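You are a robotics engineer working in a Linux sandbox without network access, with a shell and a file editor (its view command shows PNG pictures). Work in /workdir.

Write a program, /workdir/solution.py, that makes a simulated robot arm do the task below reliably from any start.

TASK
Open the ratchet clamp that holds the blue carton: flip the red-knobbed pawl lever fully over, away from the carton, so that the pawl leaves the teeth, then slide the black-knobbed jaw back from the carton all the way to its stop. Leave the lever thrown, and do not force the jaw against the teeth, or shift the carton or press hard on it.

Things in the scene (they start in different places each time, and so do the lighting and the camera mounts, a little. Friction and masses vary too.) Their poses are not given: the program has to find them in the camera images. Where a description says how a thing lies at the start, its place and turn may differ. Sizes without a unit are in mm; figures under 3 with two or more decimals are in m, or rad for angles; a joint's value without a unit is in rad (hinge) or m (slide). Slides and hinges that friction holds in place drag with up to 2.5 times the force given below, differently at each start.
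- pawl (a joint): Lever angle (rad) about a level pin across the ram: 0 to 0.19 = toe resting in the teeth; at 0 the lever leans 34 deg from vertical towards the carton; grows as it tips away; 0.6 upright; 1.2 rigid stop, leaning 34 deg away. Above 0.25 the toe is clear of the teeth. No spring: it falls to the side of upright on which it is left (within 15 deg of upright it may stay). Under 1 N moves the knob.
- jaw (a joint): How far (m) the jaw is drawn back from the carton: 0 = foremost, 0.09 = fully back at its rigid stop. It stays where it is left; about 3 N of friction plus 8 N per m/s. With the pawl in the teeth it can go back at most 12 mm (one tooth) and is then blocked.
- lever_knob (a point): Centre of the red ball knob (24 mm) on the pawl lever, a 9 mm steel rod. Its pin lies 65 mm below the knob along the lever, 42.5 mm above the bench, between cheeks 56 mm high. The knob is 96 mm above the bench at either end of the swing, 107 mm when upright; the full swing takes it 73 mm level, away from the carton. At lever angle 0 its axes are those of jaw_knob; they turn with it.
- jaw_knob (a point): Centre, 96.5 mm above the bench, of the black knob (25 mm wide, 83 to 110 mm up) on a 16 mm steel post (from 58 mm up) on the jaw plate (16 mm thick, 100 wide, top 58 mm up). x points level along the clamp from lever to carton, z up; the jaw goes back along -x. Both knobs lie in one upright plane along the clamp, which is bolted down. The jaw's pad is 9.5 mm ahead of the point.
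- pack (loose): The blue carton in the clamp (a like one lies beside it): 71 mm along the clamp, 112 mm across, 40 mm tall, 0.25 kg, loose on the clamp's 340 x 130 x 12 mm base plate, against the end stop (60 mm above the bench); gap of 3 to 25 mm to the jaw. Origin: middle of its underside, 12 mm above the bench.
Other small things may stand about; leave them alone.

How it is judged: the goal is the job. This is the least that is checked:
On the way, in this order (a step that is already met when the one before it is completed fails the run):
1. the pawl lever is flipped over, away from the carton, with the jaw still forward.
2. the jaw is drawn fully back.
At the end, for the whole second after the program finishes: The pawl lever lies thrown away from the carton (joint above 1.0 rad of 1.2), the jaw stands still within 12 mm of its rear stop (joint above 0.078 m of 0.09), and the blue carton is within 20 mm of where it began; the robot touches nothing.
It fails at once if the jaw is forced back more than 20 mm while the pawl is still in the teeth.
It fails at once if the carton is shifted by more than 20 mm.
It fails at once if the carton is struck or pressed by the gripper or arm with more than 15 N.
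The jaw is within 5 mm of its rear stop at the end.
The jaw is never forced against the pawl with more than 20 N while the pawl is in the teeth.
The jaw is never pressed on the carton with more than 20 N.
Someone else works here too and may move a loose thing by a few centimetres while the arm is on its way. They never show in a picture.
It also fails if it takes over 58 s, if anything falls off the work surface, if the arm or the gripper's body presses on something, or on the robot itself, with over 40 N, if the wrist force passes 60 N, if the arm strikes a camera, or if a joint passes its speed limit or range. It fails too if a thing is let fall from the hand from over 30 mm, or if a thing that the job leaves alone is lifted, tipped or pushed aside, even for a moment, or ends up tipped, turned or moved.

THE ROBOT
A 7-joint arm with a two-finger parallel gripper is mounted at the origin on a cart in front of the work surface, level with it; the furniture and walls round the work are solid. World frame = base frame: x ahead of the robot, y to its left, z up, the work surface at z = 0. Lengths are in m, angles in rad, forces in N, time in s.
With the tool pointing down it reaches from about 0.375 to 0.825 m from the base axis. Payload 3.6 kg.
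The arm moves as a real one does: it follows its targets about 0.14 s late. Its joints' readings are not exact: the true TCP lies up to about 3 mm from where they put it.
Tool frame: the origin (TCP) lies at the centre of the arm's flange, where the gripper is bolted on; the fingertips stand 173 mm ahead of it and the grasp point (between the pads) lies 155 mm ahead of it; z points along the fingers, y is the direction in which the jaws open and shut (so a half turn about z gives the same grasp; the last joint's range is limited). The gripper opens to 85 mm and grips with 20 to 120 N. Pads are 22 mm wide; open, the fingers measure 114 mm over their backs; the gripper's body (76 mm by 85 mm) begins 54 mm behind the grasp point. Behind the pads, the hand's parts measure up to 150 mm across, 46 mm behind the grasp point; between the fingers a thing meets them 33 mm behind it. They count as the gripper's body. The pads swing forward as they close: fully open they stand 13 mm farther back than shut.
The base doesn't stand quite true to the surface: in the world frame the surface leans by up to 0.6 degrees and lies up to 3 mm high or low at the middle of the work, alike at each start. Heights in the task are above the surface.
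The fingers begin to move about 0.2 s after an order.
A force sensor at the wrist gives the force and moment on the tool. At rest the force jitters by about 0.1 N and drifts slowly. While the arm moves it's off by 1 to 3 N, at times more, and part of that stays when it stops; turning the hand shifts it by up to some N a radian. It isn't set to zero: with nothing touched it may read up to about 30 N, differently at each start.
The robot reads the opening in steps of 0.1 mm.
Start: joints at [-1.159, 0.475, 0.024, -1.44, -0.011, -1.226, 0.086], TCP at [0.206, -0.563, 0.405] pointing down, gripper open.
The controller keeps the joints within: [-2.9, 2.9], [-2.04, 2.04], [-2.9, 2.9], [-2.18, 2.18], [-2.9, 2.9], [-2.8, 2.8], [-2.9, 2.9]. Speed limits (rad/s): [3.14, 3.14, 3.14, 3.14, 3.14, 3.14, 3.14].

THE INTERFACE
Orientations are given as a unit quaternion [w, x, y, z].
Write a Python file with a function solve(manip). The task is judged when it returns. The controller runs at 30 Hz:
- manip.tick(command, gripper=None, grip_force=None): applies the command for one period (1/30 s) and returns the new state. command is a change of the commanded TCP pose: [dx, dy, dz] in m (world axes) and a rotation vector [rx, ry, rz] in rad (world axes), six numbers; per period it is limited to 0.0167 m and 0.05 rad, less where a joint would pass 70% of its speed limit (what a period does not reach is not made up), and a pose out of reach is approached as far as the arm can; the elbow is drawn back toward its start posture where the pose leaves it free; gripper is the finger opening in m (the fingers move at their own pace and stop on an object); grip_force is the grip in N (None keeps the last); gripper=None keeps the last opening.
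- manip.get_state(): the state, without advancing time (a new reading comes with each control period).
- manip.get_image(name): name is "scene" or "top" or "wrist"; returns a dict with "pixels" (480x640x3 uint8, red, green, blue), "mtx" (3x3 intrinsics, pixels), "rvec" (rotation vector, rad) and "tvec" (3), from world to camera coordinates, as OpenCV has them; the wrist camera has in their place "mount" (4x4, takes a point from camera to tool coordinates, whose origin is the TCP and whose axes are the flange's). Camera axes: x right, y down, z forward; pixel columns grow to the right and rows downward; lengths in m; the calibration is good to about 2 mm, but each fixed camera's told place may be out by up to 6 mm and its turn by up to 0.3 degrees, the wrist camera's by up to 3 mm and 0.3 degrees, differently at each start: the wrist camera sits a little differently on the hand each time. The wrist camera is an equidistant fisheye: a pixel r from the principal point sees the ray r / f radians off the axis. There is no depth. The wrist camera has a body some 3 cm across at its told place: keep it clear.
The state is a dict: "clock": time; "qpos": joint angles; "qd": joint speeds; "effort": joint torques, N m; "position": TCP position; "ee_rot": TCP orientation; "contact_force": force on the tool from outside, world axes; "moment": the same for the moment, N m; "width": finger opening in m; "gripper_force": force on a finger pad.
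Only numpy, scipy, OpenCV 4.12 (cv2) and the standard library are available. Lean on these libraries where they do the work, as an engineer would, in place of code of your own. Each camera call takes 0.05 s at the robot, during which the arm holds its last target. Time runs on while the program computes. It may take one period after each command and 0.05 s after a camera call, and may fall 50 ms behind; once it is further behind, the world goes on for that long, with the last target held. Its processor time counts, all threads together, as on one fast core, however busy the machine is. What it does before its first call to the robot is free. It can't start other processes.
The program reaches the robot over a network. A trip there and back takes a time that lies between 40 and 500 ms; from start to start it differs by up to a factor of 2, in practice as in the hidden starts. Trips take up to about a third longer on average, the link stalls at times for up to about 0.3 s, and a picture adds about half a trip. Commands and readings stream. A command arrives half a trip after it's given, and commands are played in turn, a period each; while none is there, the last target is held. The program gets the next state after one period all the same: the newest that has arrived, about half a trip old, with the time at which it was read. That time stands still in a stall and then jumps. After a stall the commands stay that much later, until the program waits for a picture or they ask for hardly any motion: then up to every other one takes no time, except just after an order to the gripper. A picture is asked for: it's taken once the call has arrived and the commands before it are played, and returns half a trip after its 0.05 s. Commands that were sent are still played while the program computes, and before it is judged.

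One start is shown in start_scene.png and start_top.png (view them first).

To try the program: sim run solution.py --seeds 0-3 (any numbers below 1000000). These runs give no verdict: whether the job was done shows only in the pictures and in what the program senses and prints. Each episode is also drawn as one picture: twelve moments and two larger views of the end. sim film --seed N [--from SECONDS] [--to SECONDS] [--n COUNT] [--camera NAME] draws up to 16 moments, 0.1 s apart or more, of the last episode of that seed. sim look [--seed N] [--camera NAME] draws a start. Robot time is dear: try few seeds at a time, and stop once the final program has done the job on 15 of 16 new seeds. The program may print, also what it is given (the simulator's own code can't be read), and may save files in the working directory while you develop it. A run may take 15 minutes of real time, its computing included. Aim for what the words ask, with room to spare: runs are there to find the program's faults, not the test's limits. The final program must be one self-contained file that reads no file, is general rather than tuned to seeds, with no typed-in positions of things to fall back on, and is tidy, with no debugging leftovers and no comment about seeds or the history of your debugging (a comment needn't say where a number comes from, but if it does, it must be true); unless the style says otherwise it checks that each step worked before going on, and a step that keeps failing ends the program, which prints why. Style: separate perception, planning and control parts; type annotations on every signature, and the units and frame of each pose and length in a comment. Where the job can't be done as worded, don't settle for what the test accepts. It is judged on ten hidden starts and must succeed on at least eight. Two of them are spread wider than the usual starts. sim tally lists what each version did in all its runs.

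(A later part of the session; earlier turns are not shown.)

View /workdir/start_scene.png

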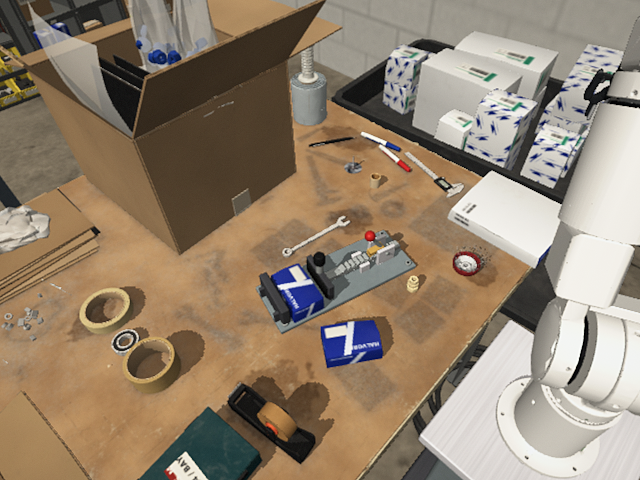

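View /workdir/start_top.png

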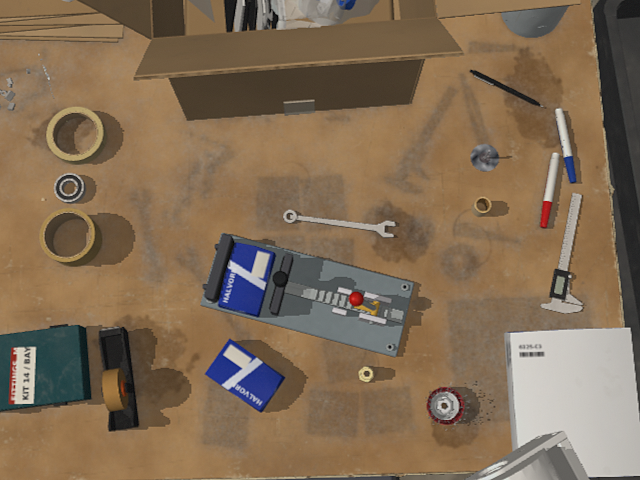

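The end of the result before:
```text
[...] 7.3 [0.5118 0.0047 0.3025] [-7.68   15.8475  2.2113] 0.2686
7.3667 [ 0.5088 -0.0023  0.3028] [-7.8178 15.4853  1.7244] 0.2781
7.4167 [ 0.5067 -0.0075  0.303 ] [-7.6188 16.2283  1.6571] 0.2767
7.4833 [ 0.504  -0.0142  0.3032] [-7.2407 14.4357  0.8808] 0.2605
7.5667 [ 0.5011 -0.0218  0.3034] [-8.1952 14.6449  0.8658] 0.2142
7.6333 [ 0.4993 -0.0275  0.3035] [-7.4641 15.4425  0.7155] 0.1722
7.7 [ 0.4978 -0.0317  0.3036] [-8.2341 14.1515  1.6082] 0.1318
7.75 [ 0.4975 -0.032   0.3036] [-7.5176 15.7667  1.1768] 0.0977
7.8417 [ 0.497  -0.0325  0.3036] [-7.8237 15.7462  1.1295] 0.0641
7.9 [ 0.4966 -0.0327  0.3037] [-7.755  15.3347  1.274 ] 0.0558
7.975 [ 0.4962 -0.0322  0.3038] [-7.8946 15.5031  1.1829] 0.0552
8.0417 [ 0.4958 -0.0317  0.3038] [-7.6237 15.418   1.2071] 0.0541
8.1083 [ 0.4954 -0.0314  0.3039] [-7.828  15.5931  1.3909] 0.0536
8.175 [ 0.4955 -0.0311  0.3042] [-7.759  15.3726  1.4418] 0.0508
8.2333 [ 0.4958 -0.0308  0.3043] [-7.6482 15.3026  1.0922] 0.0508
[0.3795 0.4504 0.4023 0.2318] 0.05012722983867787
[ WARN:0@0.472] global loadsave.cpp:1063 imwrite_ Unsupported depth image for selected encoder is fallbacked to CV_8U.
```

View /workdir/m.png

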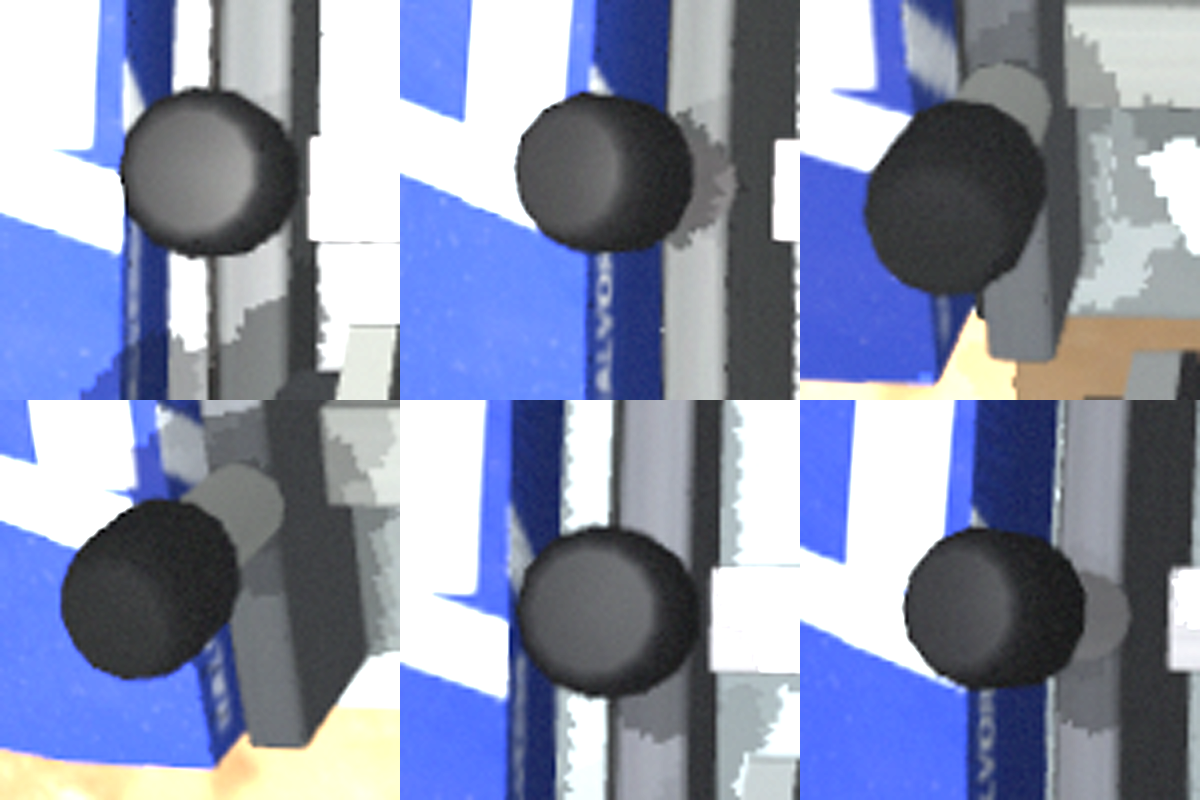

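```bash
cd /workdir; cat > an2.py <<'E'
import pickle,glob,itertools,numpy as np
from scipy.spatial.transform import Rotation as Ro
from scipy.optimize import least_squares
np.set_printoptions(precision=4,suppress=True,linewidth=200)
S=[]
for f in sorted(glob.glob('d/h_*')): S+=pickle.load(open(f,'rb'))[3][::12]
def fk(q,L,sg):
    R=np.eye(3);p=np.zeros(3)
    for qi,ax,l in zip(q*sg,'zyzyzyz',[L[0],0,L[1],0,L[2],0,L[3]]):
        R=R@Ro.from_euler(ax,qi).as_matrix(); p=p+R[:,2]*l
    return p
for a in itertools.product([1,-1],repeat=2):
    sg=np.array([1,1,a[0],-1,a[1],-1,1])
    r=least_squares(lambda L:np.concatenate([fk(s['qpos'],L,sg)-s['position'] for s in S]),[.3,.4,.4,.1]);print(a,r.x,np.abs(r.fun).max())
for s in S[::3]: print(s['qpos'],s['position'],Ro.from_quat(s['ee_rot'],scalar_first=True).as_matrix()[:,2])
E
python3 an2.py
```

```text
(1, 1) [0.3734 0.455  0.4012 0.2308] 0.04991920512027065
(1, -1) [0.0749 0.5477 0.41   0.0063] 0.07082686203791813
(-1, 1) [-0.0237  0.6983  0.3257  0.101 ] 0.20285792375784037
(-1, -1) [-0.2394  0.7676  0.3306 -0.0579] 0.18139051597732475
[-1.1556  0.4755  0.0264 -1.4404 -0.0082 -1.2245  0.086 ] [ 0.21   -0.5624  0.4043] [ 0.0046  0.0006 -1.    ]
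[-1.0839  0.3993  0.0306 -1.5701 -0.0013 -1.1349  0.0875] [ 0.2354 -0.5128  0.4002] [ 0.0278 -0.0274 -0.9992]
[-0.4954  0.1735  0.1411 -1.9924 -0.1116 -0.7054  0.397 ] [ 0.414  -0.2175  0.3725] [ 0.2367 -0.1403 -0.9614]
[ 0.0045  0.2893  0.0773 -1.9543 -0.406  -0.5483  0.7694] [ 0.5249 -0.032   0.3543] [ 0.3833 -0.1562 -0.9103]
[ 0.095   0.3208 -0.0285 -1.9329 -0.356  -0.521   0.727 ] [ 0.529  -0.0303  0.348 ] [ 0.3899 -0.1556 -0.9076]
[ 0.1881  0.41   -0.1464 -1.9553 -0.3089 -0.4056  0.7021] [ 0.5307 -0.0294  0.3035] [ 0.3879 -0.1525 -0.909 ]
[ 0.0749  0.3814 -0.1483 -1.9889 -0.2135 -0.374   0.5073] [ 0.5083 -0.0854  0.3034] [ 0.3875 -0.1522 -0.9092]
[-1.1416  0.4455  0.0243 -1.4893 -0.0113 -1.2058  0.0798] [ 0.21   -0.5455  0.4041] [ 0.0004 -0.001  -1.    ]
[-0.7099  0.1221  0.1243 -1.9715 -0.0197 -1.0465  0.1685] [ 0.315  -0.2703  0.3916] [ 0.001 -0.003 -1.   ]
[-0.0825  0.1389  0.3473 -1.9978 -0.062  -1.0122  0.5213] [0.4276 0.0488 0.3768] [ 0.0031 -0.0048 -1.    ]
[ 0.0937  0.1917  0.2172 -1.9366 -0.0524 -1.0215  0.5146] [0.4411 0.078  0.3743] [-0.0019 -0.0044 -1.    ]
[ 0.1904  0.2761  0.1062 -1.9777 -0.0367 -0.8907  0.4905] [0.4445 0.0792 0.3238] [-0.0012  0.     -1.    ]
[ 0.166   0.2681 -0.0004 -1.9927  0.0001 -0.8811  0.3427] [0.4363 0.0266 0.3239] [-0.0003 -0.0001 -1.    ]
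[-1.1555  0.4741  0.0263 -1.4403 -0.0085 -1.2243  0.086 ] [ 0.2099 -0.5622  0.4052] [ 0.0049 -0.001  -1.    ]
[-0.9528  0.2897  0.0458 -1.7488  0.0059 -1.0076  0.1247] [ 0.2761 -0.4309  0.3935] [ 0.073  -0.0644 -0.9952]
[-0.2034  0.1599  0.1859 -2.0693 -0.3151 -0.6155  0.7528] [ 0.457  -0.0823  0.3651] [ 0.3094 -0.1576 -0.9378]
[ 0.1267  0.2776  0.0732 -1.9825 -0.4821 -0.5715  0.9516] [0.5154 0.0239 0.3539] [ 0.3838 -0.1605 -0.9094]
[ 0.2404  0.3559 -0.0666 -1.9958 -0.4644 -0.4662  0.9517] [0.5187 0.0251 0.3177] [ 0.3861 -0.1566 -0.9091]
[ 0.3035  0.3955 -0.1695 -1.9969 -0.388  -0.4097  0.8695] [0.5162 0.015  0.3025] [ 0.3863 -0.1554 -0.9092]
```

```bash
cd /workdir; cat > an2.py <<'E'
import pickle,glob,numpy as np
from scipy.spatial.transform import Rotation as Ro
from scipy.optimize import least_squares
np.set_printoptions(precision=4,suppress=True,linewidth=200)
S=[]
for f in sorted(glob.glob('d/h_*')): S+=pickle.load(open(f,'rb'))[3][::6]
def A(q):
    R=np.eye(3);c=[R]
    for i,(qi,ax) in enumerate(zip(q*np.array([1,1,1,-1,1,-1,1]),'zyzyzyz')):
        R=R@Ro.from_euler(ax,qi).as_matrix(); c.append(R)
    return c
cols=[(0,2),(1,0),(3,0),(3,1),(3,2),(4,0),(5,2),(5,0),(5,1),(6,2),(6,0)]
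M=np.vstack([np.stack([A(s['qpos'])[i][:,j] for i,j in cols],1) for s in S]); y=np.concatenate([s['position'] for s in S])
x=np.linalg.lstsq(M,y,rcond=None)[0];print(dict(zip(cols,x.round(4).tolist())),np.abs(M@x-y).max())
E
python3 an2.py
```

```text
{(0, 2): 0.3288, (1, 0): 0.0237, (3, 0): 0.0093, (3, 1): 0.017, (3, 2): 0.4227, (4, 0): 0.0214, (5, 2): 0.4039, (5, 0): 0.0055, (5, 1): -0.0626, (6, 2): 0.1333, (6, 0): 0.0001} 0.008798463373647702
```

```bash
cd /workdir; cat > solution.py <<'E'
"""Open the ratchet clamp: throw the pawl lever, then slide the jaw back to its stop.

The half-open gripper serves as a fork. It is lowered round a knob with its fingers in line
with the clamp, and the finger on the carton's side pushes the knob away from the carton until
the wrist sensor feels the stop. Nothing is gripped, so nothing is pulled toward the carton or
pressed sideways. The overhead camera finds the clamp; the wrist camera measures the knobs
before and after each stroke.

Units: m, rad, N, s; images in pixels (column, row). Points, directions and poses are in the
world frame (robot base, z up, bench at z = 0) unless a comment names another frame.
"""
from __future__ import annotations

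from collections import deque
from dataclasses import dataclass
from typing import Any, Callable, Iterator

import cv2
import numpy as np
from numpy.typing import NDArray
from scipy.spatial.transform import Rotation

Array = NDArray[np.floating]

UP = np.array([0.0, 0.0, 1.0])  # unit vector, world

# The clamp (m; heights are above the bench).
BALL_RADIUS = 0.012
BALL_HEIGHT_ENGAGED = 0.099     # 0.096 to 0.102 while the toe rests in the teeth
BALL_HEIGHT_THROWN = 0.096
LEVER_SWING = (0.062, 0.073)    # least and most level travel of the ball from teeth to stop
KNOB_RADIUS = 0.0125
KNOB_HEIGHT = 0.0965
KNOB_PROFILE = ((-0.0135, 0.009), (-0.0095, KNOB_RADIUS),  # (height above centre, radius)
                (0.0095, KNOB_RADIUS), (0.0135, 0.009))
KNOB_SPACING = (0.08, 0.16)     # bounds on ball to jaw knob while the clamp is shut
JAW_STROKE = (0.065, 0.090)     # least and most travel left to the jaw's rear stop
CARTON_TOP = 0.052
CARTON_AHEAD = 0.060            # from the jaw knob to about the middle of the carton


class StepFailed(Exception):
    """A step did not have the effect it should have had."""


@dataclass(frozen=True)
class Pose:
    """Pose of the TCP (the flange)."""
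    position: Array     # m, world
    rotation: Rotation  # tool frame to world


@dataclass(frozen=True)
class Clamp:
    """Where the two knobs are."""
    ball: Array  # centre of the red lever knob, m, world
    knob: Array  # centre of the black jaw knob, m, world

    @property
    def back(self) -> Array:
        """Level unit vector (world) along the clamp, away from the carton."""
        level = (self.ball - self.knob) * [1.0, 1.0, 0.0]
        return level / np.linalg.norm(level)


# ---------------------------------------------------------------------------------------------
# Perception
# ---------------------------------------------------------------------------------------------

OUTLINE_SAMPLES = 48
FULL_EDGE = 0.5         # step in log brightness that counts as a complete edge
MIN_OUTLINE_SCORE = 0.5
MIN_CARTON_SHARE = 0.25
WRIST_SEARCH = 0.030    # m, how far from its expected place the wrist camera seeks a knob


@dataclass(frozen=True)
class View:
    """A picture with the geometry of the camera that took it."""
    pixels: Array       # rows x columns x (red, green, blue), 0 to 255
    mtx: Array          # intrinsics, pixels
    origin: Array       # camera centre, m, world
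    rotation: Rotation  # camera frame to world
    fisheye: bool

    @staticmethod
    def fixed(image: dict[str, Any]) -> View:
        """View of a fixed pinhole camera."""
        rotation = Rotation.from_rotvec(np.array(image["rvec"], float).ravel()).inv()
        origin = -rotation.apply(np.array(image["tvec"], float).ravel())
        return View(np.asarray(image["pixels"], np.float32), np.array(image["mtx"], float),
                    origin, rotation, False)

    @staticmethod
    def wrist(image: dict[str, Any], tcp: Pose) -> View:
        """View of the wrist camera, taken with the flange at `tcp`."""
        mount = np.array(image["mount"], float)  # camera frame to tool frame, m
        return View(np.asarray(image["pixels"], np.float32), np.array(image["mtx"], float),
                    tcp.position + tcp.rotation.apply(mount[:3, 3]),
                    tcp.rotation * Rotation.from_matrix(mount[:3, :3]), True)

    def project(self, points: Array) -> Array:
        """Pixels (n x 2) of points (n x 3, m, world)."""
        local = self.rotation.inv().apply(points - self.origin).reshape(-1, 1, 3)
        model = cv2.fisheye if self.fisheye else cv2
        pixels, _ = model.projectPoints(local, np.zeros(3), np.zeros(3), self.mtx, np.zeros(4))
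        return pixels.reshape(-1, 2)

    def at_height(self, pixels: Array, height: float) -> Array:
        """Points (n x 3, m, world) seen at pixels (n x 2), given their height (m)."""
        model = cv2.fisheye if self.fisheye else cv2
        flat = model.undistortPoints(np.array(pixels, float).reshape(-1, 1, 2), self.mtx,
                                     np.zeros(4)).reshape(-1, 2)
        rays = self.rotation.apply(np.column_stack([flat, np.ones(len(flat))]))
        return self.origin + rays * (height - self.origin[2]) / rays[:, 2:]

    def scale_at(self, point: Array) -> float:
        """Approximate pixels per metre at a point (m, world)."""
        return float(self.mtx[0, 0] / np.linalg.norm(point - self.origin))


def colour_mask(view: View, channel: int, purity: float) -> NDArray[np.uint8]:
    """1 where a channel exceeds both others by the share `purity` of its own value."""
    own = view.pixels[..., channel]
    others = np.maximum(view.pixels[..., channel - 1], view.pixels[..., channel - 2])
    return ((own - others > purity * own) & (own > 35)).astype(np.uint8)


def red_balls(view: View, height: float) -> list[Array]:
    """Centres (m, world) of red blobs that are round and ball-sized at `height` (m)."""
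    contours, _ = cv2.findContours(colour_mask(view, 0, 0.5), cv2.RETR_EXTERNAL,
                                   cv2.CHAIN_APPROX_NONE)
    balls = []
    for contour in contours:
        hull = cv2.convexHull(contour)
        if cv2.contourArea(hull) < 40:
            continue
        pixel, radius = cv2.minEnclosingCircle(hull)
        centre = view.at_height(np.array([pixel]), height)[0]
        size = radius / (BALL_RADIUS * view.scale_at(centre))
        if 0.7 < size < 1.3 and cv2.contourArea(hull) > 0.7 * np.pi * radius ** 2:
            balls.append(centre)
    return balls


def knob_outline(view: View, centre: Array) -> tuple[Array, Array]:
    """Outline of a jaw knob at `centre` (m, world): pixel offsets and outward unit normals."""
    turn = np.linspace(0.0, 2 * np.pi, OUTLINE_SAMPLES, endpoint=False)
    normals = np.column_stack([np.cos(turn), np.sin(turn)])
    surface = np.vstack([np.column_stack([radius * normals, np.full(len(turn), height)])
                         for height, radius in KNOB_PROFILE])
    offsets = view.project(centre + surface) - view.project(centre)
    return offsets[np.argmax(normals @ offsets.T, axis=1)], normals


def knob_scores(view: View, near: Array, radius: float) -> tuple[Array, Array]:
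    """Places (n x 3, m, world) within `radius` (m) of `near` that look like the jaw knob.

    The knob's top may shine, but its rim is always darker than what lies behind it. The score
    of a place (at most 1) is the share of the knob's outline that shows such an edge there.
    """
    centre = np.array([near[0], near[1], KNOB_HEIGHT])
    scale = view.scale_at(centre)
    gap = max(1.2, 0.0012 * scale)  # pixels from the outline to the samples on either side
    size = (2 * int(radius * scale) + 1,) * 2
    middle = view.project(centre)[0]
    brightness = np.log(cv2.GaussianBlur(view.pixels.max(axis=2), (0, 0), gap / 2) + 8.0)
    score = np.zeros(size, np.float32)
    for offset, normal in zip(*knob_outline(view, centre)):
        outside = cv2.getRectSubPix(brightness, size, tuple(middle + offset + gap * normal))
        inside = cv2.getRectSubPix(brightness, size, tuple(middle + offset - gap * normal))
        score += np.clip((outside - inside) / FULL_EDGE, -1.0, 1.0) / OUTLINE_SAMPLES
    peaks = (score == cv2.dilate(score, np.ones((7, 7)))) & (score > MIN_OUTLINE_SCORE)
    if not peaks.any():
        return np.empty((0, 3)), np.empty(0)
    pixels = np.argwhere(peaks)[:, ::-1] - size[0] // 2 + middle
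    return view.at_height(pixels, KNOB_HEIGHT), score[peaks]


def carton_share(view: View, clamp: Clamp) -> float:
    """Share of blue in the patch just ahead of the jaw, where the carton should lie."""
    along, across = np.meshgrid(np.linspace(-0.02, 0.02, 9), np.linspace(-0.045, 0.045, 15))
    patch = (clamp.knob - np.outer(CARTON_AHEAD + along, clamp.back)
             + np.outer(across, np.cross(UP, clamp.back)))
    patch[:, 2] = CARTON_TOP
    pixels = view.project(patch).astype(np.float32)[None]
    return float(cv2.remap(colour_mask(view, 2, 0.3), pixels, None, cv2.INTER_NEAREST).mean())


def find_clamp(view: View) -> Clamp:
    """Search a whole picture for a red ball, a black knob and a blue carton in a row."""
    found = []
    for ball in red_balls(view, BALL_HEIGHT_ENGAGED):
        for knob, score in zip(*knob_scores(view, ball, KNOB_SPACING[1])):
            clamp = Clamp(ball, knob)
            if (KNOB_SPACING[0] < np.linalg.norm(ball - knob) < KNOB_SPACING[1]
                    and carton_share(view, clamp) > MIN_CARTON_SHARE):
                found.append((score, clamp))
    if not found:
        raise StepFailed("no red ball, black knob and blue carton in a row were seen")
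    return max(found, key=lambda entry: entry[0])[1]


def measure_ball(view: View, near: Array, radius: float, height: float) -> Array:
    """Centre (m, world) of the ball within `radius` (m) of `near`, given its height (m)."""
    balls = [ball for ball in red_balls(view, height) if np.linalg.norm(ball - near) < radius]
    if len(balls) != 1:
        raise StepFailed("the red ball was not seen where it should be")
    return balls[0]


def measure_knob(view: View, near: Array) -> Array:
    """Centre (m, world) of the jaw knob, which is expected at `near` (m, world)."""
    places, scores = knob_scores(view, near, WRIST_SEARCH)
    if not len(places):
        raise StepFailed("the black knob was not seen where it should be")
    return places[np.argmax(scores)]


# ---------------------------------------------------------------------------------------------
# Planning
# ---------------------------------------------------------------------------------------------

GRASP_OFFSET = 0.155        # m, flange to grasp point along tool z
WRIST_TO_GRASP = 0.29       # m, about, wrist joint to grasp point along tool z
WRIST_REACH = (0.45, 0.50)  # m, preferred level distance of the wrist joint from the base axis
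LEAN_LIMITS = (-0.25, 0.50)  # rad, lean of the hand; positive draws the wrist toward the base
OPENING = 0.056             # m, between the pads
PAD_GAP = 0.011             # m, from the pushing pad to a knob as the fork comes down
CLEARANCE = 0.060           # m, rise that takes the fingertips clear over both knobs
VIEW_DISTANCE = 0.075       # m, along tool z, from the grasp point to the knobs in a picture
TRANSIT_RISE = 0.04         # m, extra height on the way to the clamp
SLOW_ZONE = 0.010           # m, slow approach before the earliest place a stop can be
OVERRUN = 0.010             # m, search beyond the last place a stop can be


@dataclass(frozen=True)
class Stroke:
    """A level push on a knob that ends at a rigid stop."""
    name: str
    start: Pose       # the fork round the knob, not touching it
    direction: Array  # unit vector, world
    free: float       # m from `start`, within which the stop cannot be met
    limit: float      # m from `start`, within which the stop must be met
    drag: float       # N, most force that the free part of the stroke should take


def hand_rotation(point: Array, back: Array) -> Rotation:
    """Tool-to-world rotation for work at `point` (m, world), fingers opening along `back`.

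    The camera faces away from the base. The hand leans about the clamp's axis, which keeps the
    pads square to the push, so that the wrist stays at a middling reach: clear of the elbow's
    limit, and clear of whatever stands at the back of the bench.
    """
    outward = np.cross(back, UP)
    if outward @ point < 0:
        outward = -outward
    reach = np.hypot(point[0], point[1])
    lean = np.clip((reach - np.clip(reach, *WRIST_REACH)) / WRIST_TO_GRASP, *LEAN_LIMITS)
    tool_x = np.cos(lean) * outward + np.sin(lean) * UP
    tool_z = np.sin(lean) * outward - np.cos(lean) * UP
    return Rotation.from_matrix(np.column_stack([tool_x, np.cross(tool_z, tool_x), tool_z]))


def pose_facing(point: Array, rotation: Rotation, distance: float = 0.0) -> Pose:
    """TCP pose whose grasp point is `distance` (m, along tool z) short of `point` (m, world)."""
    return Pose(point - rotation.apply([0.0, 0.0, GRASP_OFFSET + distance]), rotation)


def shifted(pose: Pose, offset: Array) -> Pose:
    """`pose` moved by `offset` (m, world)."""
    return Pose(pose.position + offset, pose.rotation)


def viewing_pose(clamp: Clamp) -> Pose:
    """TCP pose from which the wrist camera sees both knobs beyond the fingertips."""
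    middle = (clamp.ball + clamp.knob) / 2
    return pose_facing(middle, hand_rotation(middle, clamp.back), VIEW_DISTANCE)


def plan_stroke(name: str, centre: Array, radius: float, back: Array,
                travel: tuple[float, float], drag: float) -> Stroke:
    """Push the knob at `centre` (m, world) of `radius` (m) by `travel` (least, most; m)."""
    rotation = hand_rotation(centre + back * travel[1] / 2, back)
    fork = centre + back * (OPENING / 2 - radius - PAD_GAP)
    return Stroke(name, pose_facing(fork, rotation), back, PAD_GAP + travel[0] - SLOW_ZONE,
                  PAD_GAP + travel[1] + OVERRUN, drag)


def lever_stroke(clamp: Clamp) -> Stroke:
    """The stroke that throws the lever; the ball rises and sinks freely along the pad."""
    return plan_stroke("lever", clamp.ball, BALL_RADIUS, clamp.back, LEVER_SWING, drag=1.5)


def jaw_stroke(clamp: Clamp) -> Stroke:
    """The stroke that draws the jaw back."""
    return plan_stroke("jaw", clamp.knob, KNOB_RADIUS, clamp.back, JAW_STROKE, drag=8.0)


def eased(duration: float, period: float) -> Array:
    """Minimum-jerk progress (up to 1) at the end of each `period` (s) of `duration` (s)."""
    time = np.linspace(0.0, 1.0, int(np.ceil(duration / period)) + 1)[1:]
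    return time ** 3 * (10 - 15 * time + 6 * time ** 2)


def straight_path(start: Pose, goal: Pose, progress: Array) -> Iterator[Pose]:
    """TCP poses on the straight line from `start` to `goal`."""
    turn = (goal.rotation * start.rotation.inv()).as_rotvec()
    for share in progress:
        yield Pose(start.position + share * (goal.position - start.position),
                   Rotation.from_rotvec(share * turn) * start.rotation)


def swung_path(start: Pose, goal: Pose, progress: Array) -> Iterator[Pose]:
    """TCP poses on an arc about the base axis, which keeps the elbow from folding up."""
    sweep = (np.arctan2(goal.position[1], goal.position[0])
             - np.arctan2(start.position[1], start.position[0]))

    def swung(pose: Pose, angle: float) -> Pose:
        turn = Rotation.from_rotvec(angle * UP)
        return Pose(turn.apply(pose.position), turn * pose.rotation)

    for share, pose in zip(progress, straight_path(start, swung(goal, -sweep), progress)):
        yield swung(pose, share * sweep)


# ---------------------------------------------------------------------------------------------
# Control
# ---------------------------------------------------------------------------------------------

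PERIOD = 1 / 30         # s
TRAVEL_SPEED = 0.18     # m/s, mean, over long moves
LOCAL_SPEED = 0.09      # m/s, mean, above the clamp
TURN_SPEED = 0.5        # rad/s, mean
LOWER_SPEED = 0.035     # m/s
PUSH_SPEED = 0.022      # m/s
CREEP_SPEED = 0.005     # m/s, where a stop may come
ACCELERATION = 0.10     # m/s^2, in moves that feel for contact
BUMP_FORCE = 6.0        # N, beyond the expected drag: something is in the way
STOP_FORCE = 4.0        # N, beyond the measured drag: the stop is reached
RELEASE = 0.008         # m, backing off from a stop
ARRIVAL_ERROR = 0.003   # m
SETTLE_TIME = 0.3       # s without motion
SETTLE_TIMEOUT = 3.0    # s
STALL_PERIODS = 3       # periods without a new reading after which a feeling move pauses


class Arm:
    """Streams TCP targets to the robot and keeps its latest readings."""

    def __init__(self, manip: Any) -> None:
        self.manip = manip
        self.state: dict[str, Any] = manip.get_state()
        self.target = self.pose                      # the commanded TCP pose, as far as known
        self.forces: deque[Array] = deque(maxlen=3)  # latest wrist readings, N, world
        self.force_zero = np.zeros(3)                # reading with nothing touched, N, world
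        self.stale = 0                               # periods since the last new reading

    @property
    def pose(self) -> Pose:
        """The measured TCP pose."""
        return Pose(np.array(self.state["position"], float),
                    Rotation.from_quat(np.array(self.state["ee_rot"], float), scalar_first=True))

    @property
    def force(self) -> Array:
        """Contact force on the tool (N, world), with single spikes filtered out."""
        return np.median(self.forces, axis=0) - self.force_zero

    def command(self, pose: Pose) -> None:
        """Make `pose` the target for one period."""
        change = np.concatenate([pose.position - self.target.position,
                                 (pose.rotation * self.target.rotation.inv()).as_rotvec()])
        clock = self.state["clock"]
        self.state = self.manip.tick(change, gripper=OPENING)
        self.target = pose
        self.stale = 0 if self.state["clock"] > clock else self.stale + 1
        if not self.stale:
            self.forces.append(np.array(self.state["contact_force"], float))

    def move(self, goal: Pose, speed: float = LOCAL_SPEED,
             path: Callable[[Pose, Pose, Array], Iterator[Pose]] = straight_path) -> None:
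        """Stream a free move to `goal` at a mean `speed` (m/s), without waiting for its end."""
        duration = max(0.4, np.linalg.norm(goal.position - self.target.position) / speed,
                       (goal.rotation * self.target.rotation.inv()).magnitude() / TURN_SPEED)
        for pose in path(self.target, goal, eased(duration, PERIOD)):
            self.command(pose)

    def settle(self) -> None:
        """Wait, touching nothing, until the arm rests near its target; zero the force there."""
        rest: list[dict[str, Any]] = []
        for _ in range(round(SETTLE_TIMEOUT / PERIOD)):
            self.command(self.target)
            position = self.pose.position
            if (np.linalg.norm(position - self.target.position) > 4 * ARRIVAL_ERROR
                    or rest and np.linalg.norm(position - rest[0]["position"]) > 0.0007):
                rest = []
            elif not self.stale:
                rest.append(self.state)
                if len(rest) > 3 and rest[-1]["clock"] - rest[0]["clock"] > SETTLE_TIME:
                    self.force_zero = np.mean([state["contact_force"] for state in rest], axis=0)
                    return
        raise StepFailed("the arm did not come to rest at its target")

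    def reach(self, goal: Pose) -> None:
        """Move to `goal` and come to rest there, making up any offset of the controller."""
        for _ in range(3):
            self.move(goal)
            self.settle()
            if np.linalg.norm(self.pose.position - goal.position) < ARRIVAL_ERROR:
                return
            self.target = Pose(self.pose.position, self.target.rotation)
        raise StepFailed("the arm could not reach its target")

    def feel(self, direction: Array, distance: float, speed: float,
             max_force: float) -> tuple[bool, list[float]]:
        """Move `distance` (m) along `direction` (world) unless resisted by `max_force` (N).

        Returns whether it was resisted, and the resisting force (N) in each period.
        """
        resistance: list[float] = []
        done = velocity = 0.0  # m, m/s
        while done < distance:
            if self.stale > round(SETTLE_TIMEOUT / PERIOD):
                raise StepFailed("no readings arrive from the robot")
            braking = np.sqrt(CREEP_SPEED ** 2 + 2 * ACCELERATION * (distance - done))
            velocity = min(velocity + ACCELERATION * PERIOD, speed, braking)
            if self.stale >= STALL_PERIODS:
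                velocity = 0.0
            done += velocity * PERIOD
            self.command(shifted(self.target, direction * velocity * PERIOD))
            resistance.append(float(-self.force @ direction))
            if resistance[-1] > max_force:
                return True, resistance
        return False, resistance

    def push(self, stroke: Stroke) -> float:
        """Lower the fork, push to the stop and rise again; return how far the knob went (m)."""
        above = shifted(stroke.start, CLEARANCE * UP)
        self.reach(above)
        if self.feel(-UP, CLEARANCE, LOWER_SPEED, BUMP_FORCE)[0]:
            self.move(above)
            raise StepFailed(f"the fingers met something on the way down to the {stroke.name}")
        self.settle()
        blocked, resistance = self.feel(stroke.direction, stroke.free, PUSH_SPEED,
                                        stroke.drag + BUMP_FORCE)
        stopped = False
        if not blocked:
            drag = np.clip(np.median(resistance[len(resistance) // 2:]), 0.0, stroke.drag)
            stopped, _ = self.feel(stroke.direction, stroke.limit - stroke.free, CREEP_SPEED,
                                   drag + STOP_FORCE)
        travel = float((self.pose.position - stroke.start.position) @ stroke.direction) - PAD_GAP
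        self.move(shifted(self.target, -RELEASE * stroke.direction))
        self.move(shifted(self.target, CLEARANCE * UP))
        if blocked:
            raise StepFailed(f"the {stroke.name} was blocked after {1000 * travel:.0f} mm")
        if not stopped:
            raise StepFailed(f"the {stroke.name}'s stop was not felt")
        return travel

    def look(self, pose: Pose) -> View:
        """Take a wrist picture from `pose`."""
        self.reach(pose)
        image = self.manip.get_image("wrist")
        self.command(self.target)
        return View.wrist(image, self.pose)


# ---------------------------------------------------------------------------------------------
# The job
# ---------------------------------------------------------------------------------------------

def solve(manip: Any) -> None:
    arm = Arm(manip)
    rough = find_clamp(View.fixed(manip.get_image("top")))
    arm.move(shifted(viewing_pose(rough), TRANSIT_RISE * UP), TRAVEL_SPEED, swung_path)
    view = arm.look(viewing_pose(rough))
    c = Clamp(measure_ball(view, rough.ball, WRIST_SEARCH, BALL_HEIGHT_ENGAGED), measure_knob(view, rough.knob))
    print(rough, c, np.linalg.norm(c.ball-c.knob))
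    t = arm.push(lever_stroke(c))
    exp = c.ball + c.back * t
    view = arm.look(viewing_pose(Clamp(exp, c.knob)))
    c2 = Clamp(measure_ball(view, exp, 0.03, BALL_HEIGHT_THROWN), measure_knob(view, c.knob))
    print(t, (c2.ball-c.ball)@c.back, c2, np.linalg.norm(c2.ball-c2.knob))
    t = arm.push(jaw_stroke(c2))
    exp = c2.knob + c2.back * t
    view = arm.look(viewing_pose(Clamp(c2.ball, exp)))
    c3 = Clamp(measure_ball(view, c2.ball, 0.03, BALL_HEIGHT_THROWN), measure_knob(view, exp))
    print(t, (c3.knob-c2.knob)@c.back, c3, np.linalg.norm(c3.ball-c3.knob))
E
cat > wrap.txt <<'E'

_solve=solve
def solve(manip):
    import pickle
    log=[];ims=[]
    class P:
        def get_state(s): return manip.get_state()
        def tick(s,c,**k):
            st=manip.tick(c,**k); log.append((np.array(c),st)); return st
        def get_image(s,n):
            im=manip.get_image(n); ims.append((n,im,manip.get_state())); return im
    try: _solve(P())
    finally:
        fn=f"/workdir/d/r_{ims[0][1]['tvec'][0]:.5f}.pkl"; print(fn); pickle.dump((log,ims),open(fn,"wb"))
E
cat > off.py <<'E'
import pickle,glob,time,numpy as np,cv2
from solution import *
np.set_printoptions(precision=4,suppress=True,linewidth=200)
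for f in sorted(glob.glob('d/h_*')):
    top,sc,ims,log,b,k=pickle.load(open(f,'rb'))
    t=time.time(); c=find_clamp(View.fixed(top)); print(c,time.time()-t); print(find_clamp(View.fixed(top)).knob-k)
    for im,s in ims:
        v=View.wrist(im,Pose(s['position'],Rotation.from_quat(s['ee_rot'],scalar_first=True)))
        print('  ',measure_ball(v,c.ball,.03,.099),*knob_scores(v,c.knob,.03))
s,o=pickle.load(open(glob.glob('d/p_*')[0],'rb'))
for f in sorted(glob.glob('pics/look_*'))+['start_top.png']:
    if f.endswith('_7.png'): continue
    im=dict(o['top']); im['pixels']=cv2.imread(f)[...,::-1]; v=View.fixed(im)
    c=find_clamp(v); P,S=knob_scores(v,c.ball,.16)
    print(f,len(red_balls(v,.099)),v.project(c.knob),np.linalg.norm(c.ball-c.knob).round(4),[(round(float(s),2),round(carton_share(v,Clamp(c.ball,p)),2)) for p,s in zip(P,S)])
E
python3 off.py
```

```text
Clamp(ball=array([ 0.5956, -0.1208,  0.099 ]), knob=array([ 0.6415, -0.0068,  0.0965])) 0.050858497619628906
[ 0.0012  0.0004 -0.0025]
   [ 0.5997 -0.1232  0.099 ] [[ 0.6449 -0.0093  0.0965]] [0.9571]
   [ 0.5992 -0.1238  0.099 ] [[ 0.6443 -0.01    0.0965]
 [ 0.6098 -0.0151  0.0965]] [0.9483 0.5155]
Clamp(ball=array([0.4331, 0.0137, 0.099 ]), knob=array([0.4596, 0.1475, 0.0965])) 0.03222393989562988
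[ 0.0032  0.0028 -0.0025]
   [0.4313 0.0121 0.099 ] [[0.4576 0.1468 0.0965]] [0.8873]
   [0.431  0.0126 0.099 ] [[0.4568 0.147  0.0965]] [0.9759]
Clamp(ball=array([ 0.5842, -0.0645,  0.099 ]), knob=array([0.5814, 0.0565, 0.0965])) 0.0319676399230957
[-0.047   0.0117 -0.0025]
   [ 0.582  -0.0653  0.099 ] [] []
   [ 0.5815 -0.0651  0.099 ] [] []
pics/look_1.png 1 [[264.1536 267.2322]] 0.1251 [(0.96, 0.67)]
pics/look_10.png 1 [[229.8019 200.4222]] 0.1295 [(0.86, 0.7), (0.51, 0.64), (0.52, 0.0)]
pics/look_11.png 1 [[304.5914 187.6229]] 0.1319 [(0.76, 0.73)]
pics/look_12.png 1 [[216.8004 212.7447]] 0.1156 [(0.55, 0.0), (0.9, 0.66)]
pics/look_13.png 1 [[237.9214 182.0043]] 0.1223 [(0.62, 0.0), (0.54, 0.34), (0.97, 0.67), (0.54, 0.37), (0.53, 0.0), (0.59, 0.0)]
pics/look_2.png 1 [[213.7095 269.549 ]] 0.1282 [(0.96, 0.71), (0.54, 0.16), (0.51, 0.0), (0.63, 0.3)]
pics/look_3.png 1 [[271.2427 199.6795]] 0.1315 [(0.87, 0.76), (0.58, 0.61), (0.51, 0.26)]
pics/look_4.png 1 [[256.984  214.3134]] 0.1248 [(0.95, 0.66), (0.66, 0.4), (0.53, 0.0)]
pics/look_5.png 1 [[308.7571 179.0752]] 0.1195 [(0.89, 0.66), (0.78, 0.0), (0.54, 0.27), (0.58, 0.0)]
pics/look_6.png 1 [[267.6685 205.6138]] 0.1181 [(0.54, 0.69), (0.58, 0.33)]
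pics/look_8.png 1 [[198.2758 284.5556]] 0.1372 [(0.95, 0.73)]
pics/look_9.png 1 [[258.9643 232.2762]] 0.1162 [(0.6, 0.37), (0.95, 0.66), (0.64, 0.33)]
start_top.png 1 [[279.7358 278.5232]] 0.1216 [(0.97, 0.65)]
```

```bash
cd /workdir; python3 -c "
import cv2,numpy as np
L=[('6',276,175),('11',304,187),('10',230,200),('5',308,179),('12',217,212),('3',271,200)]
c=[cv2.resize(cv2.imread(f'pics/look_{n}.png')[y-35:y+45,x-40:x+40],(480,480),interpolation=cv2.INTER_NEAREST) for n,x,y in L]
cv2.imwrite('m.png',np.vstack([np.hstack(c[:3]),np.hstack(c[3:])]))
print(cv2.imread('pics/look_6.png')[163:188,264:290].max(2))
"
```

View /workdir/m.png

```text
[[128 118 121  99  59  51  50  45  74 114 126 123 122 123 128  99  47  56
   76  74  76  77  77  79  72  51]
 [119 117 119  86  47  49  46  50 108 129 124 122 122 124 126  92  43  65
   74  73  75  76  78  77  62  45]
 [114 122 106  67  48  49  45  59 109 128 120 121 123 128 111  65  56  73
   74  75  77  78  77  73  53  39]
 [116 121  96  57  49  48  53  82 116 127 125 126 129 128  89  42  64  75
   75  75  77  77  77  65  44  42]
 [118 115  86  52  48  47  65 117 129 119 119 118 120 109  71  55  76  77
   75  76  78  78  73  52  41  40]
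 [120 102  66  51  48  52  68 111  96  49  40  42  40  45  42  59  77  77
   75  77  77  78  66  46  41  39]
 [116  91  56  50  49  58  56  40  34  41  43  45  43  40  37  51  67  75
   79  78  78  75  54  38  41  38]
 [104  76  57  50  50  44  44  46  48  49  48  50  51  50  47  39  40  66
   79  79  80  68  46  38  37  47]
 [ 91  63  53  50  46  40  45  48  48  50  50  51  50  50  49  44  34  62
   79  79  74  55  39  40  40  62]
 [ 70  63  52  46  38  43  48  48  49  49  51  50  51  50  52  49  41  40
   69  82  69  48  39  39  46  73]
 [ 60  57  51  43  38  43  48  48  49  52  52  52  50  51  51  50  43  36
   63  78  58  42  42  39  61  78]
 [ 62  54  53  45  39  47  49  50  52  51  52  52  53  53  52  53  44  36
   54  65  49  41  39  45  72  79]
 [ 63  54  60  51  36  45  49  51  50  51  52  53  52  53  54  50  43  38
   45  48  42  41  35  62  79  77]
 [ 60  54  72  63  34  42  47  51  51  52  52  53  52  54  55  50  38  37
   44  43  40  39  40  70  81  85]
 [ 58  60  78  71  43  38  45  53  52  53  54  54  53  54  53  46  39  38
   40  39  41  38  53  76  78 110]
 [ 54  67  91  91  60  33  38  46  53  53  54  54  55  51  43  39  39  38
   37  42  41  40  69  91  92 111]
 [ 60  72 114 123  76  30  36  38  42  45  49  45  46  40  37  39  38  39
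   37  41  38  50  71 114 131 127]
 [ 66  74 104 126  89  32  34  38  38  38  37  38  37  38  37  37  39  37
   40  41  38  61  74 109 127 123]
 [ 75  82 106 121 104  65  34  34  36  38  37  39  37  38  39  41  36  39
   40  37  42  71  86 113 124 123]
 [ 76 104 120 121 124 109  63  35  35  36  37  36  38  37  34  38  42  38
   41  43  54  70 110 126 122 121]
 [ 82 105 118 117 119 123  90  38  36  36  35  34  36  37  38  45  48  37
   80 104 101  97 108 121 121 121]
 [106 119 119 118 121 106  63  41  46  45  42  43  42  42  47  53  46  33
  132 167 161 151 130 123 122 119]
 [110 118 117 118 120  86  35  45  54  58  57  60  61  61  58  50  35  57
  133 158 154 153 154 151 132 125]
 [123 118 119 122 107  62  41  50  52  53  57  57  58  56  50  39  33  80
  138 155 150 150 150 152 153 156]
 [121 118 120 123  89  38  43  53  52  52  52  51  49  48  41  35  45  96
  142 154 150 150 149 150 150 152]]
```

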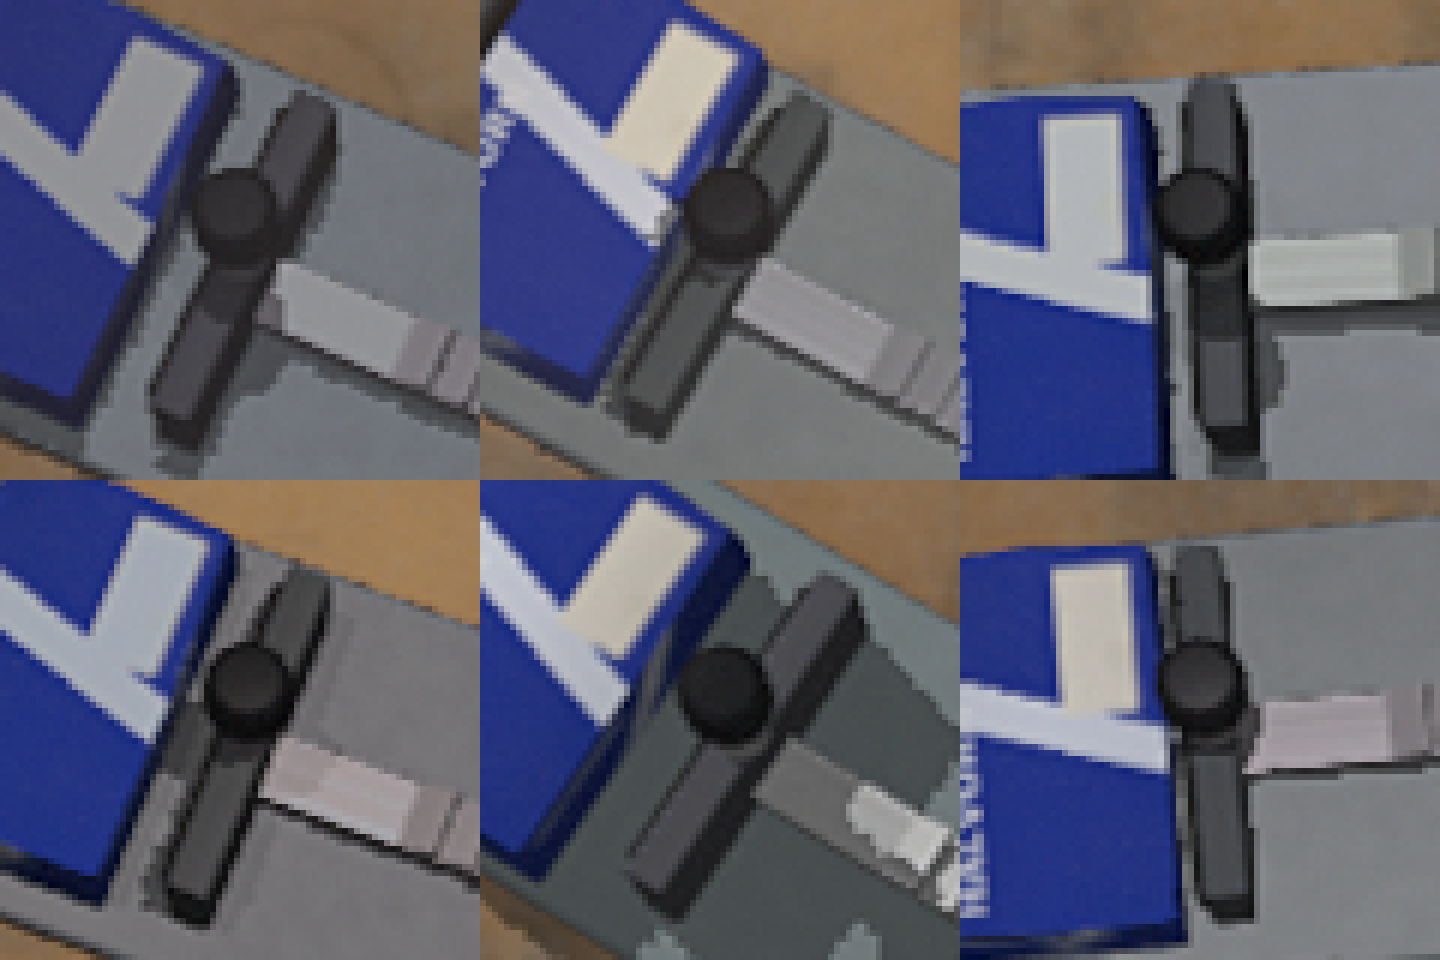

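```bash
cd /workdir; python3 - <<'E'
s=open('solution.py').read()
s=s.replace('''View(np.asarray(image["pixels"], np.float32), np.array''','''View(dehazed(image["pixels"]), np.array''')
s=s.replace('''@dataclass(frozen=True)
class View:''','''def dehazed(pixels: NDArray[np.uint8]) -> Array:
    """The picture with its black level, which glare raises, brought down to zero."""
    picture = np.asarray(pixels, np.float32)
    return np.maximum(picture - np.percentile(picture[::2, ::2].min(axis=2), 0.2), 0.0)


@dataclass(frozen=True)
class View:''')
s=s.replace("colour_mask(view, 0, 0.5)","colour_mask(view, 0, 0.57)").replace("own > 35","own > 25")
s=s.replace("WRIST_SEARCH = 0.030 ","WRIST_SEARCH = 0.050 ").replace("MIN_OUTLINE_SCORE = 0.5","MIN_OUTLINE_SCORE = 0.45")
s=s.replace('''            if (KNOB_SPACING[0] < np.linalg.norm(ball - knob) < KNOB_SPACING[1]
                    and carton_share(view, clamp) > MIN_CARTON_SHARE):
                found.append((score, clamp))''','''            if KNOB_SPACING[0] < np.linalg.norm(ball - knob) < KNOB_SPACING[1]:
                blue = carton_share(view, clamp)
                if blue > MIN_CARTON_SHARE:
                    found.append((score + blue, clamp))''')
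open('solution.py','w').write(s)
E
for s in $(seq 13 40); do sim look --seed $s --camera top >/dev/null; done; sed -i 's/c.knob,.03/c.knob,.05/; s/for p,s in zip(P,S)\]/for p,s in sorted(zip(P,S),key=lambda e:-e[1])[:3]]/' off.py; python3 off.py
```

```text
Clamp(ball=array([ 0.5956, -0.1208,  0.099 ]), knob=array([ 0.6415, -0.0068,  0.0965])) 0.04967832565307617
[ 0.0012  0.0004 -0.0025]
   [ 0.5997 -0.1231  0.099 ] [[ 0.673  -0.0223  0.0965]
 [ 0.6449 -0.0093  0.0965]] [0.4694 0.9932]
   [ 0.5993 -0.1237  0.099 ] [[ 0.6681 -0.0328  0.0965]
 [ 0.6627 -0.036   0.0965]
 [ 0.6443 -0.01    0.0965]
 [ 0.6098 -0.0151  0.0965]] [0.4535 0.4922 0.9911 0.5505]
Clamp(ball=array([0.4333, 0.0134, 0.099 ]), knob=array([0.4598, 0.1473, 0.0965])) 0.03999662399291992
[ 0.0033  0.0026 -0.0025]
   [0.4314 0.0121 0.099 ] [[0.4578 0.1466 0.0965]] [0.9811]
   [0.431  0.0125 0.099 ] [[0.457  0.1468 0.0965]
 [0.4437 0.1272 0.0965]
 [0.4171 0.2358 0.0965]] [0.9997 0.5328 0.4561]
Clamp(ball=array([ 0.584 , -0.0647,  0.099 ]), knob=array([0.6315, 0.0466, 0.0965])) 0.038252830505371094
[ 0.0031  0.0019 -0.0025]
   [ 0.582  -0.0653  0.099 ] [[0.6284 0.0466 0.0965]] [1.]
   [ 0.5815 -0.065   0.099 ] [[0.6281 0.0464 0.0965]] [0.9952]
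pics/look_1.png 1 [[264.1536 267.2322]] 0.1251 [(0.99, 0.67), (0.57, 0.73), (0.56, 0.36)]
pics/look_10.png 1 [[229.8019 200.4222]] 0.1295 [(0.89, 0.7), (0.55, 0.0), (0.55, 0.65)]
pics/look_11.png 1 [[304.5809 187.6804]] 0.1319 [(0.87, 0.72), (0.49, 0.27), (0.48, 0.0)]
pics/look_12.png 1 [[216.916  212.6623]] 0.1156 [(0.96, 0.66), (0.57, 0.0), (0.52, 0.25)]
pics/look_13.png 1 [[237.9214 182.0043]] 0.1223 [(0.99, 0.67), (0.65, 0.0), (0.62, 0.0)]
pics/look_14.png 1 [[211.9415 245.4959]] 0.1345 [(0.89, 0.75), (0.51, 0.43), (0.48, 0.0)]
pics/look_15.png 1 [[220.0671 285.5586]] 0.127 [(0.96, 0.65), (0.46, 0.0)]
pics/look_16.png 1 [[189.2042 173.4039]] 0.1297 [(0.87, 0.71), (0.58, 0.0), (0.57, 0.0)]
pics/look_17.png 1 [[291.893  279.2452]] 0.1149 [(0.99, 0.64), (0.53, 0.36), (0.45, 0.0)]
pics/look_18.png 1 [[309.9481 252.0668]] 0.137 [(0.9, 0.73), (0.62, 0.0), (0.55, 0.0)]
pics/look_19.png 1 [[223.8763 225.285 ]] 0.134 [(1.0, 0.77), (0.56, 0.65), (0.51, 0.0)]
pics/look_2.png 1 [[213.7226 269.5501]] 0.1282 [(0.99, 0.71), (0.66, 0.3), (0.58, 0.16)]
pics/look_20.png 1 [[205.5601 191.8083]] 0.1305 [(0.86, 0.68), (0.59, 0.39), (0.57, 0.0)]
pics/look_21.png 1 [[237.9948 217.322 ]] 0.1242 [(1.0, 0.69), (0.52, 0.32), (0.48, 0.13)]
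pics/look_22.png 1 [[243.9832 258.7177]] 0.1242 [(0.84, 0.67), (0.59, 0.0), (0.5, 0.0)]
pics/look_23.png 1 [[302.7201 236.5403]] 0.1255 [(0.94, 0.67), (0.48, 0.43), (0.47, 0.69)]
pics/look_24.png 1 [[205.8397 250.5201]] 0.1313 [(1.0, 0.76), (0.56, 0.0), (0.53, 0.41)]
pics/look_25.png 1 [[284.1439 298.1098]] 0.119 [(1.0, 0.66), (0.59, 0.0), (0.53, 0.56)]
pics/look_26.png 1 [[281.4081 249.7586]] 0.1264 [(0.9, 0.69), (0.58, 0.37), (0.56, 0.0)]
pics/look_27.png 1 [[264.0998 274.3813]] 0.132 [(0.97, 0.76), (0.51, 0.41), (0.47, 0.61)]
pics/look_28.png 1 [[290.4049 225.8101]] 0.1165 [(0.97, 0.67), (0.57, 0.35), (0.5, 0.0)]
pics/look_29.png 1 [[263.8106 221.6168]] 0.1362 [(0.99, 0.74), (0.63, 0.61), (0.55, 0.0)]
pics/look_3.png 1 [[271.0499 199.5491]] 0.1316 [(0.94, 0.75), (0.63, 0.61), (0.54, 0.54)]
pics/look_30.png 1 [[191.0934 236.7918]] 0.1162 [(0.99, 0.68), (0.53, 0.3), (0.47, 0.0)]
pics/look_31.png 1 [[322.8114 257.8184]] 0.1337 [(0.89, 0.74), (0.62, 0.34), (0.57, 0.0)]
pics/look_32.png 1 [[273.8733 262.2596]] 0.1177 [(0.99, 0.64), (0.54, 0.3), (0.5, 0.35)]
pics/look_33.png 1 [[241.3408 266.9386]] 0.119 [(0.99, 0.67), (0.55, 0.0), (0.53, 0.45)]
pics/look_34.png 1 [[297.0752 287.6746]] 0.1271 [(1.0, 0.73), (0.48, 0.0), (0.48, 0.0)]
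pics/look_35.png 1 [[209.4541 196.8174]] 0.1315 [(0.8, 0.74), (0.64, 0.0), (0.5, 0.0)]
pics/look_36.png 1 [[298.0927 206.2337]] 0.1273 [(0.71, 0.71), (0.64, 0.32), (0.45, 0.52)]
pics/look_37.png 1 [[322.0035 245.5247]] 0.1175 [(0.95, 0.64), (0.7, 0.0), (0.52, 0.37)]
pics/look_38.png 1 [[203.9613 249.3059]] 0.122 [(0.97, 0.67), (0.59, 0.39), (0.58, 0.0)]
pics/look_39.png 1 [[269.1031 297.5809]] 0.124 [(0.97, 0.7), (0.54, 0.3), (0.52, 0.0)]
pics/look_4.png 1 [[256.984  214.3134]] 0.1248 [(0.98, 0.66), (0.68, 0.4), (0.55, 0.0)]
pics/look_40.png 1 [[322.7734 216.3169]] 0.1189 [(0.98, 0.64), (0.82, 0.0), (0.51, 0.44)]
pics/look_41.png 1 [[262.9641 219.2168]] 0.1361 [(0.93, 0.75), (0.69, 0.0), (0.67, 0.0)]
pics/look_5.png 1 [[308.7571 179.0752]] 0.1195 [(0.93, 0.67), (0.79, 0.0), (0.6, 0.0)]
pics/look_6.png 1 [[274.6685 175.6138]] 0.1179 [(0.62, 0.37), (0.62, 0.7), (0.49, 0.0)]
pics/look_8.png 1 [[198.2758 284.5556]] 0.1372 [(0.99, 0.73), (0.51, 0.0), (0.5, 0.47)]
pics/look_9.png 1 [[258.9643 232.2762]] 0.1162 [(0.99, 0.67), (0.66, 0.33), (0.65, 0.38)]
start_top.png 1 [[279.7358 278.5232]] 0.1216 [(1.0, 0.67), (0.51, 0.0)]
```

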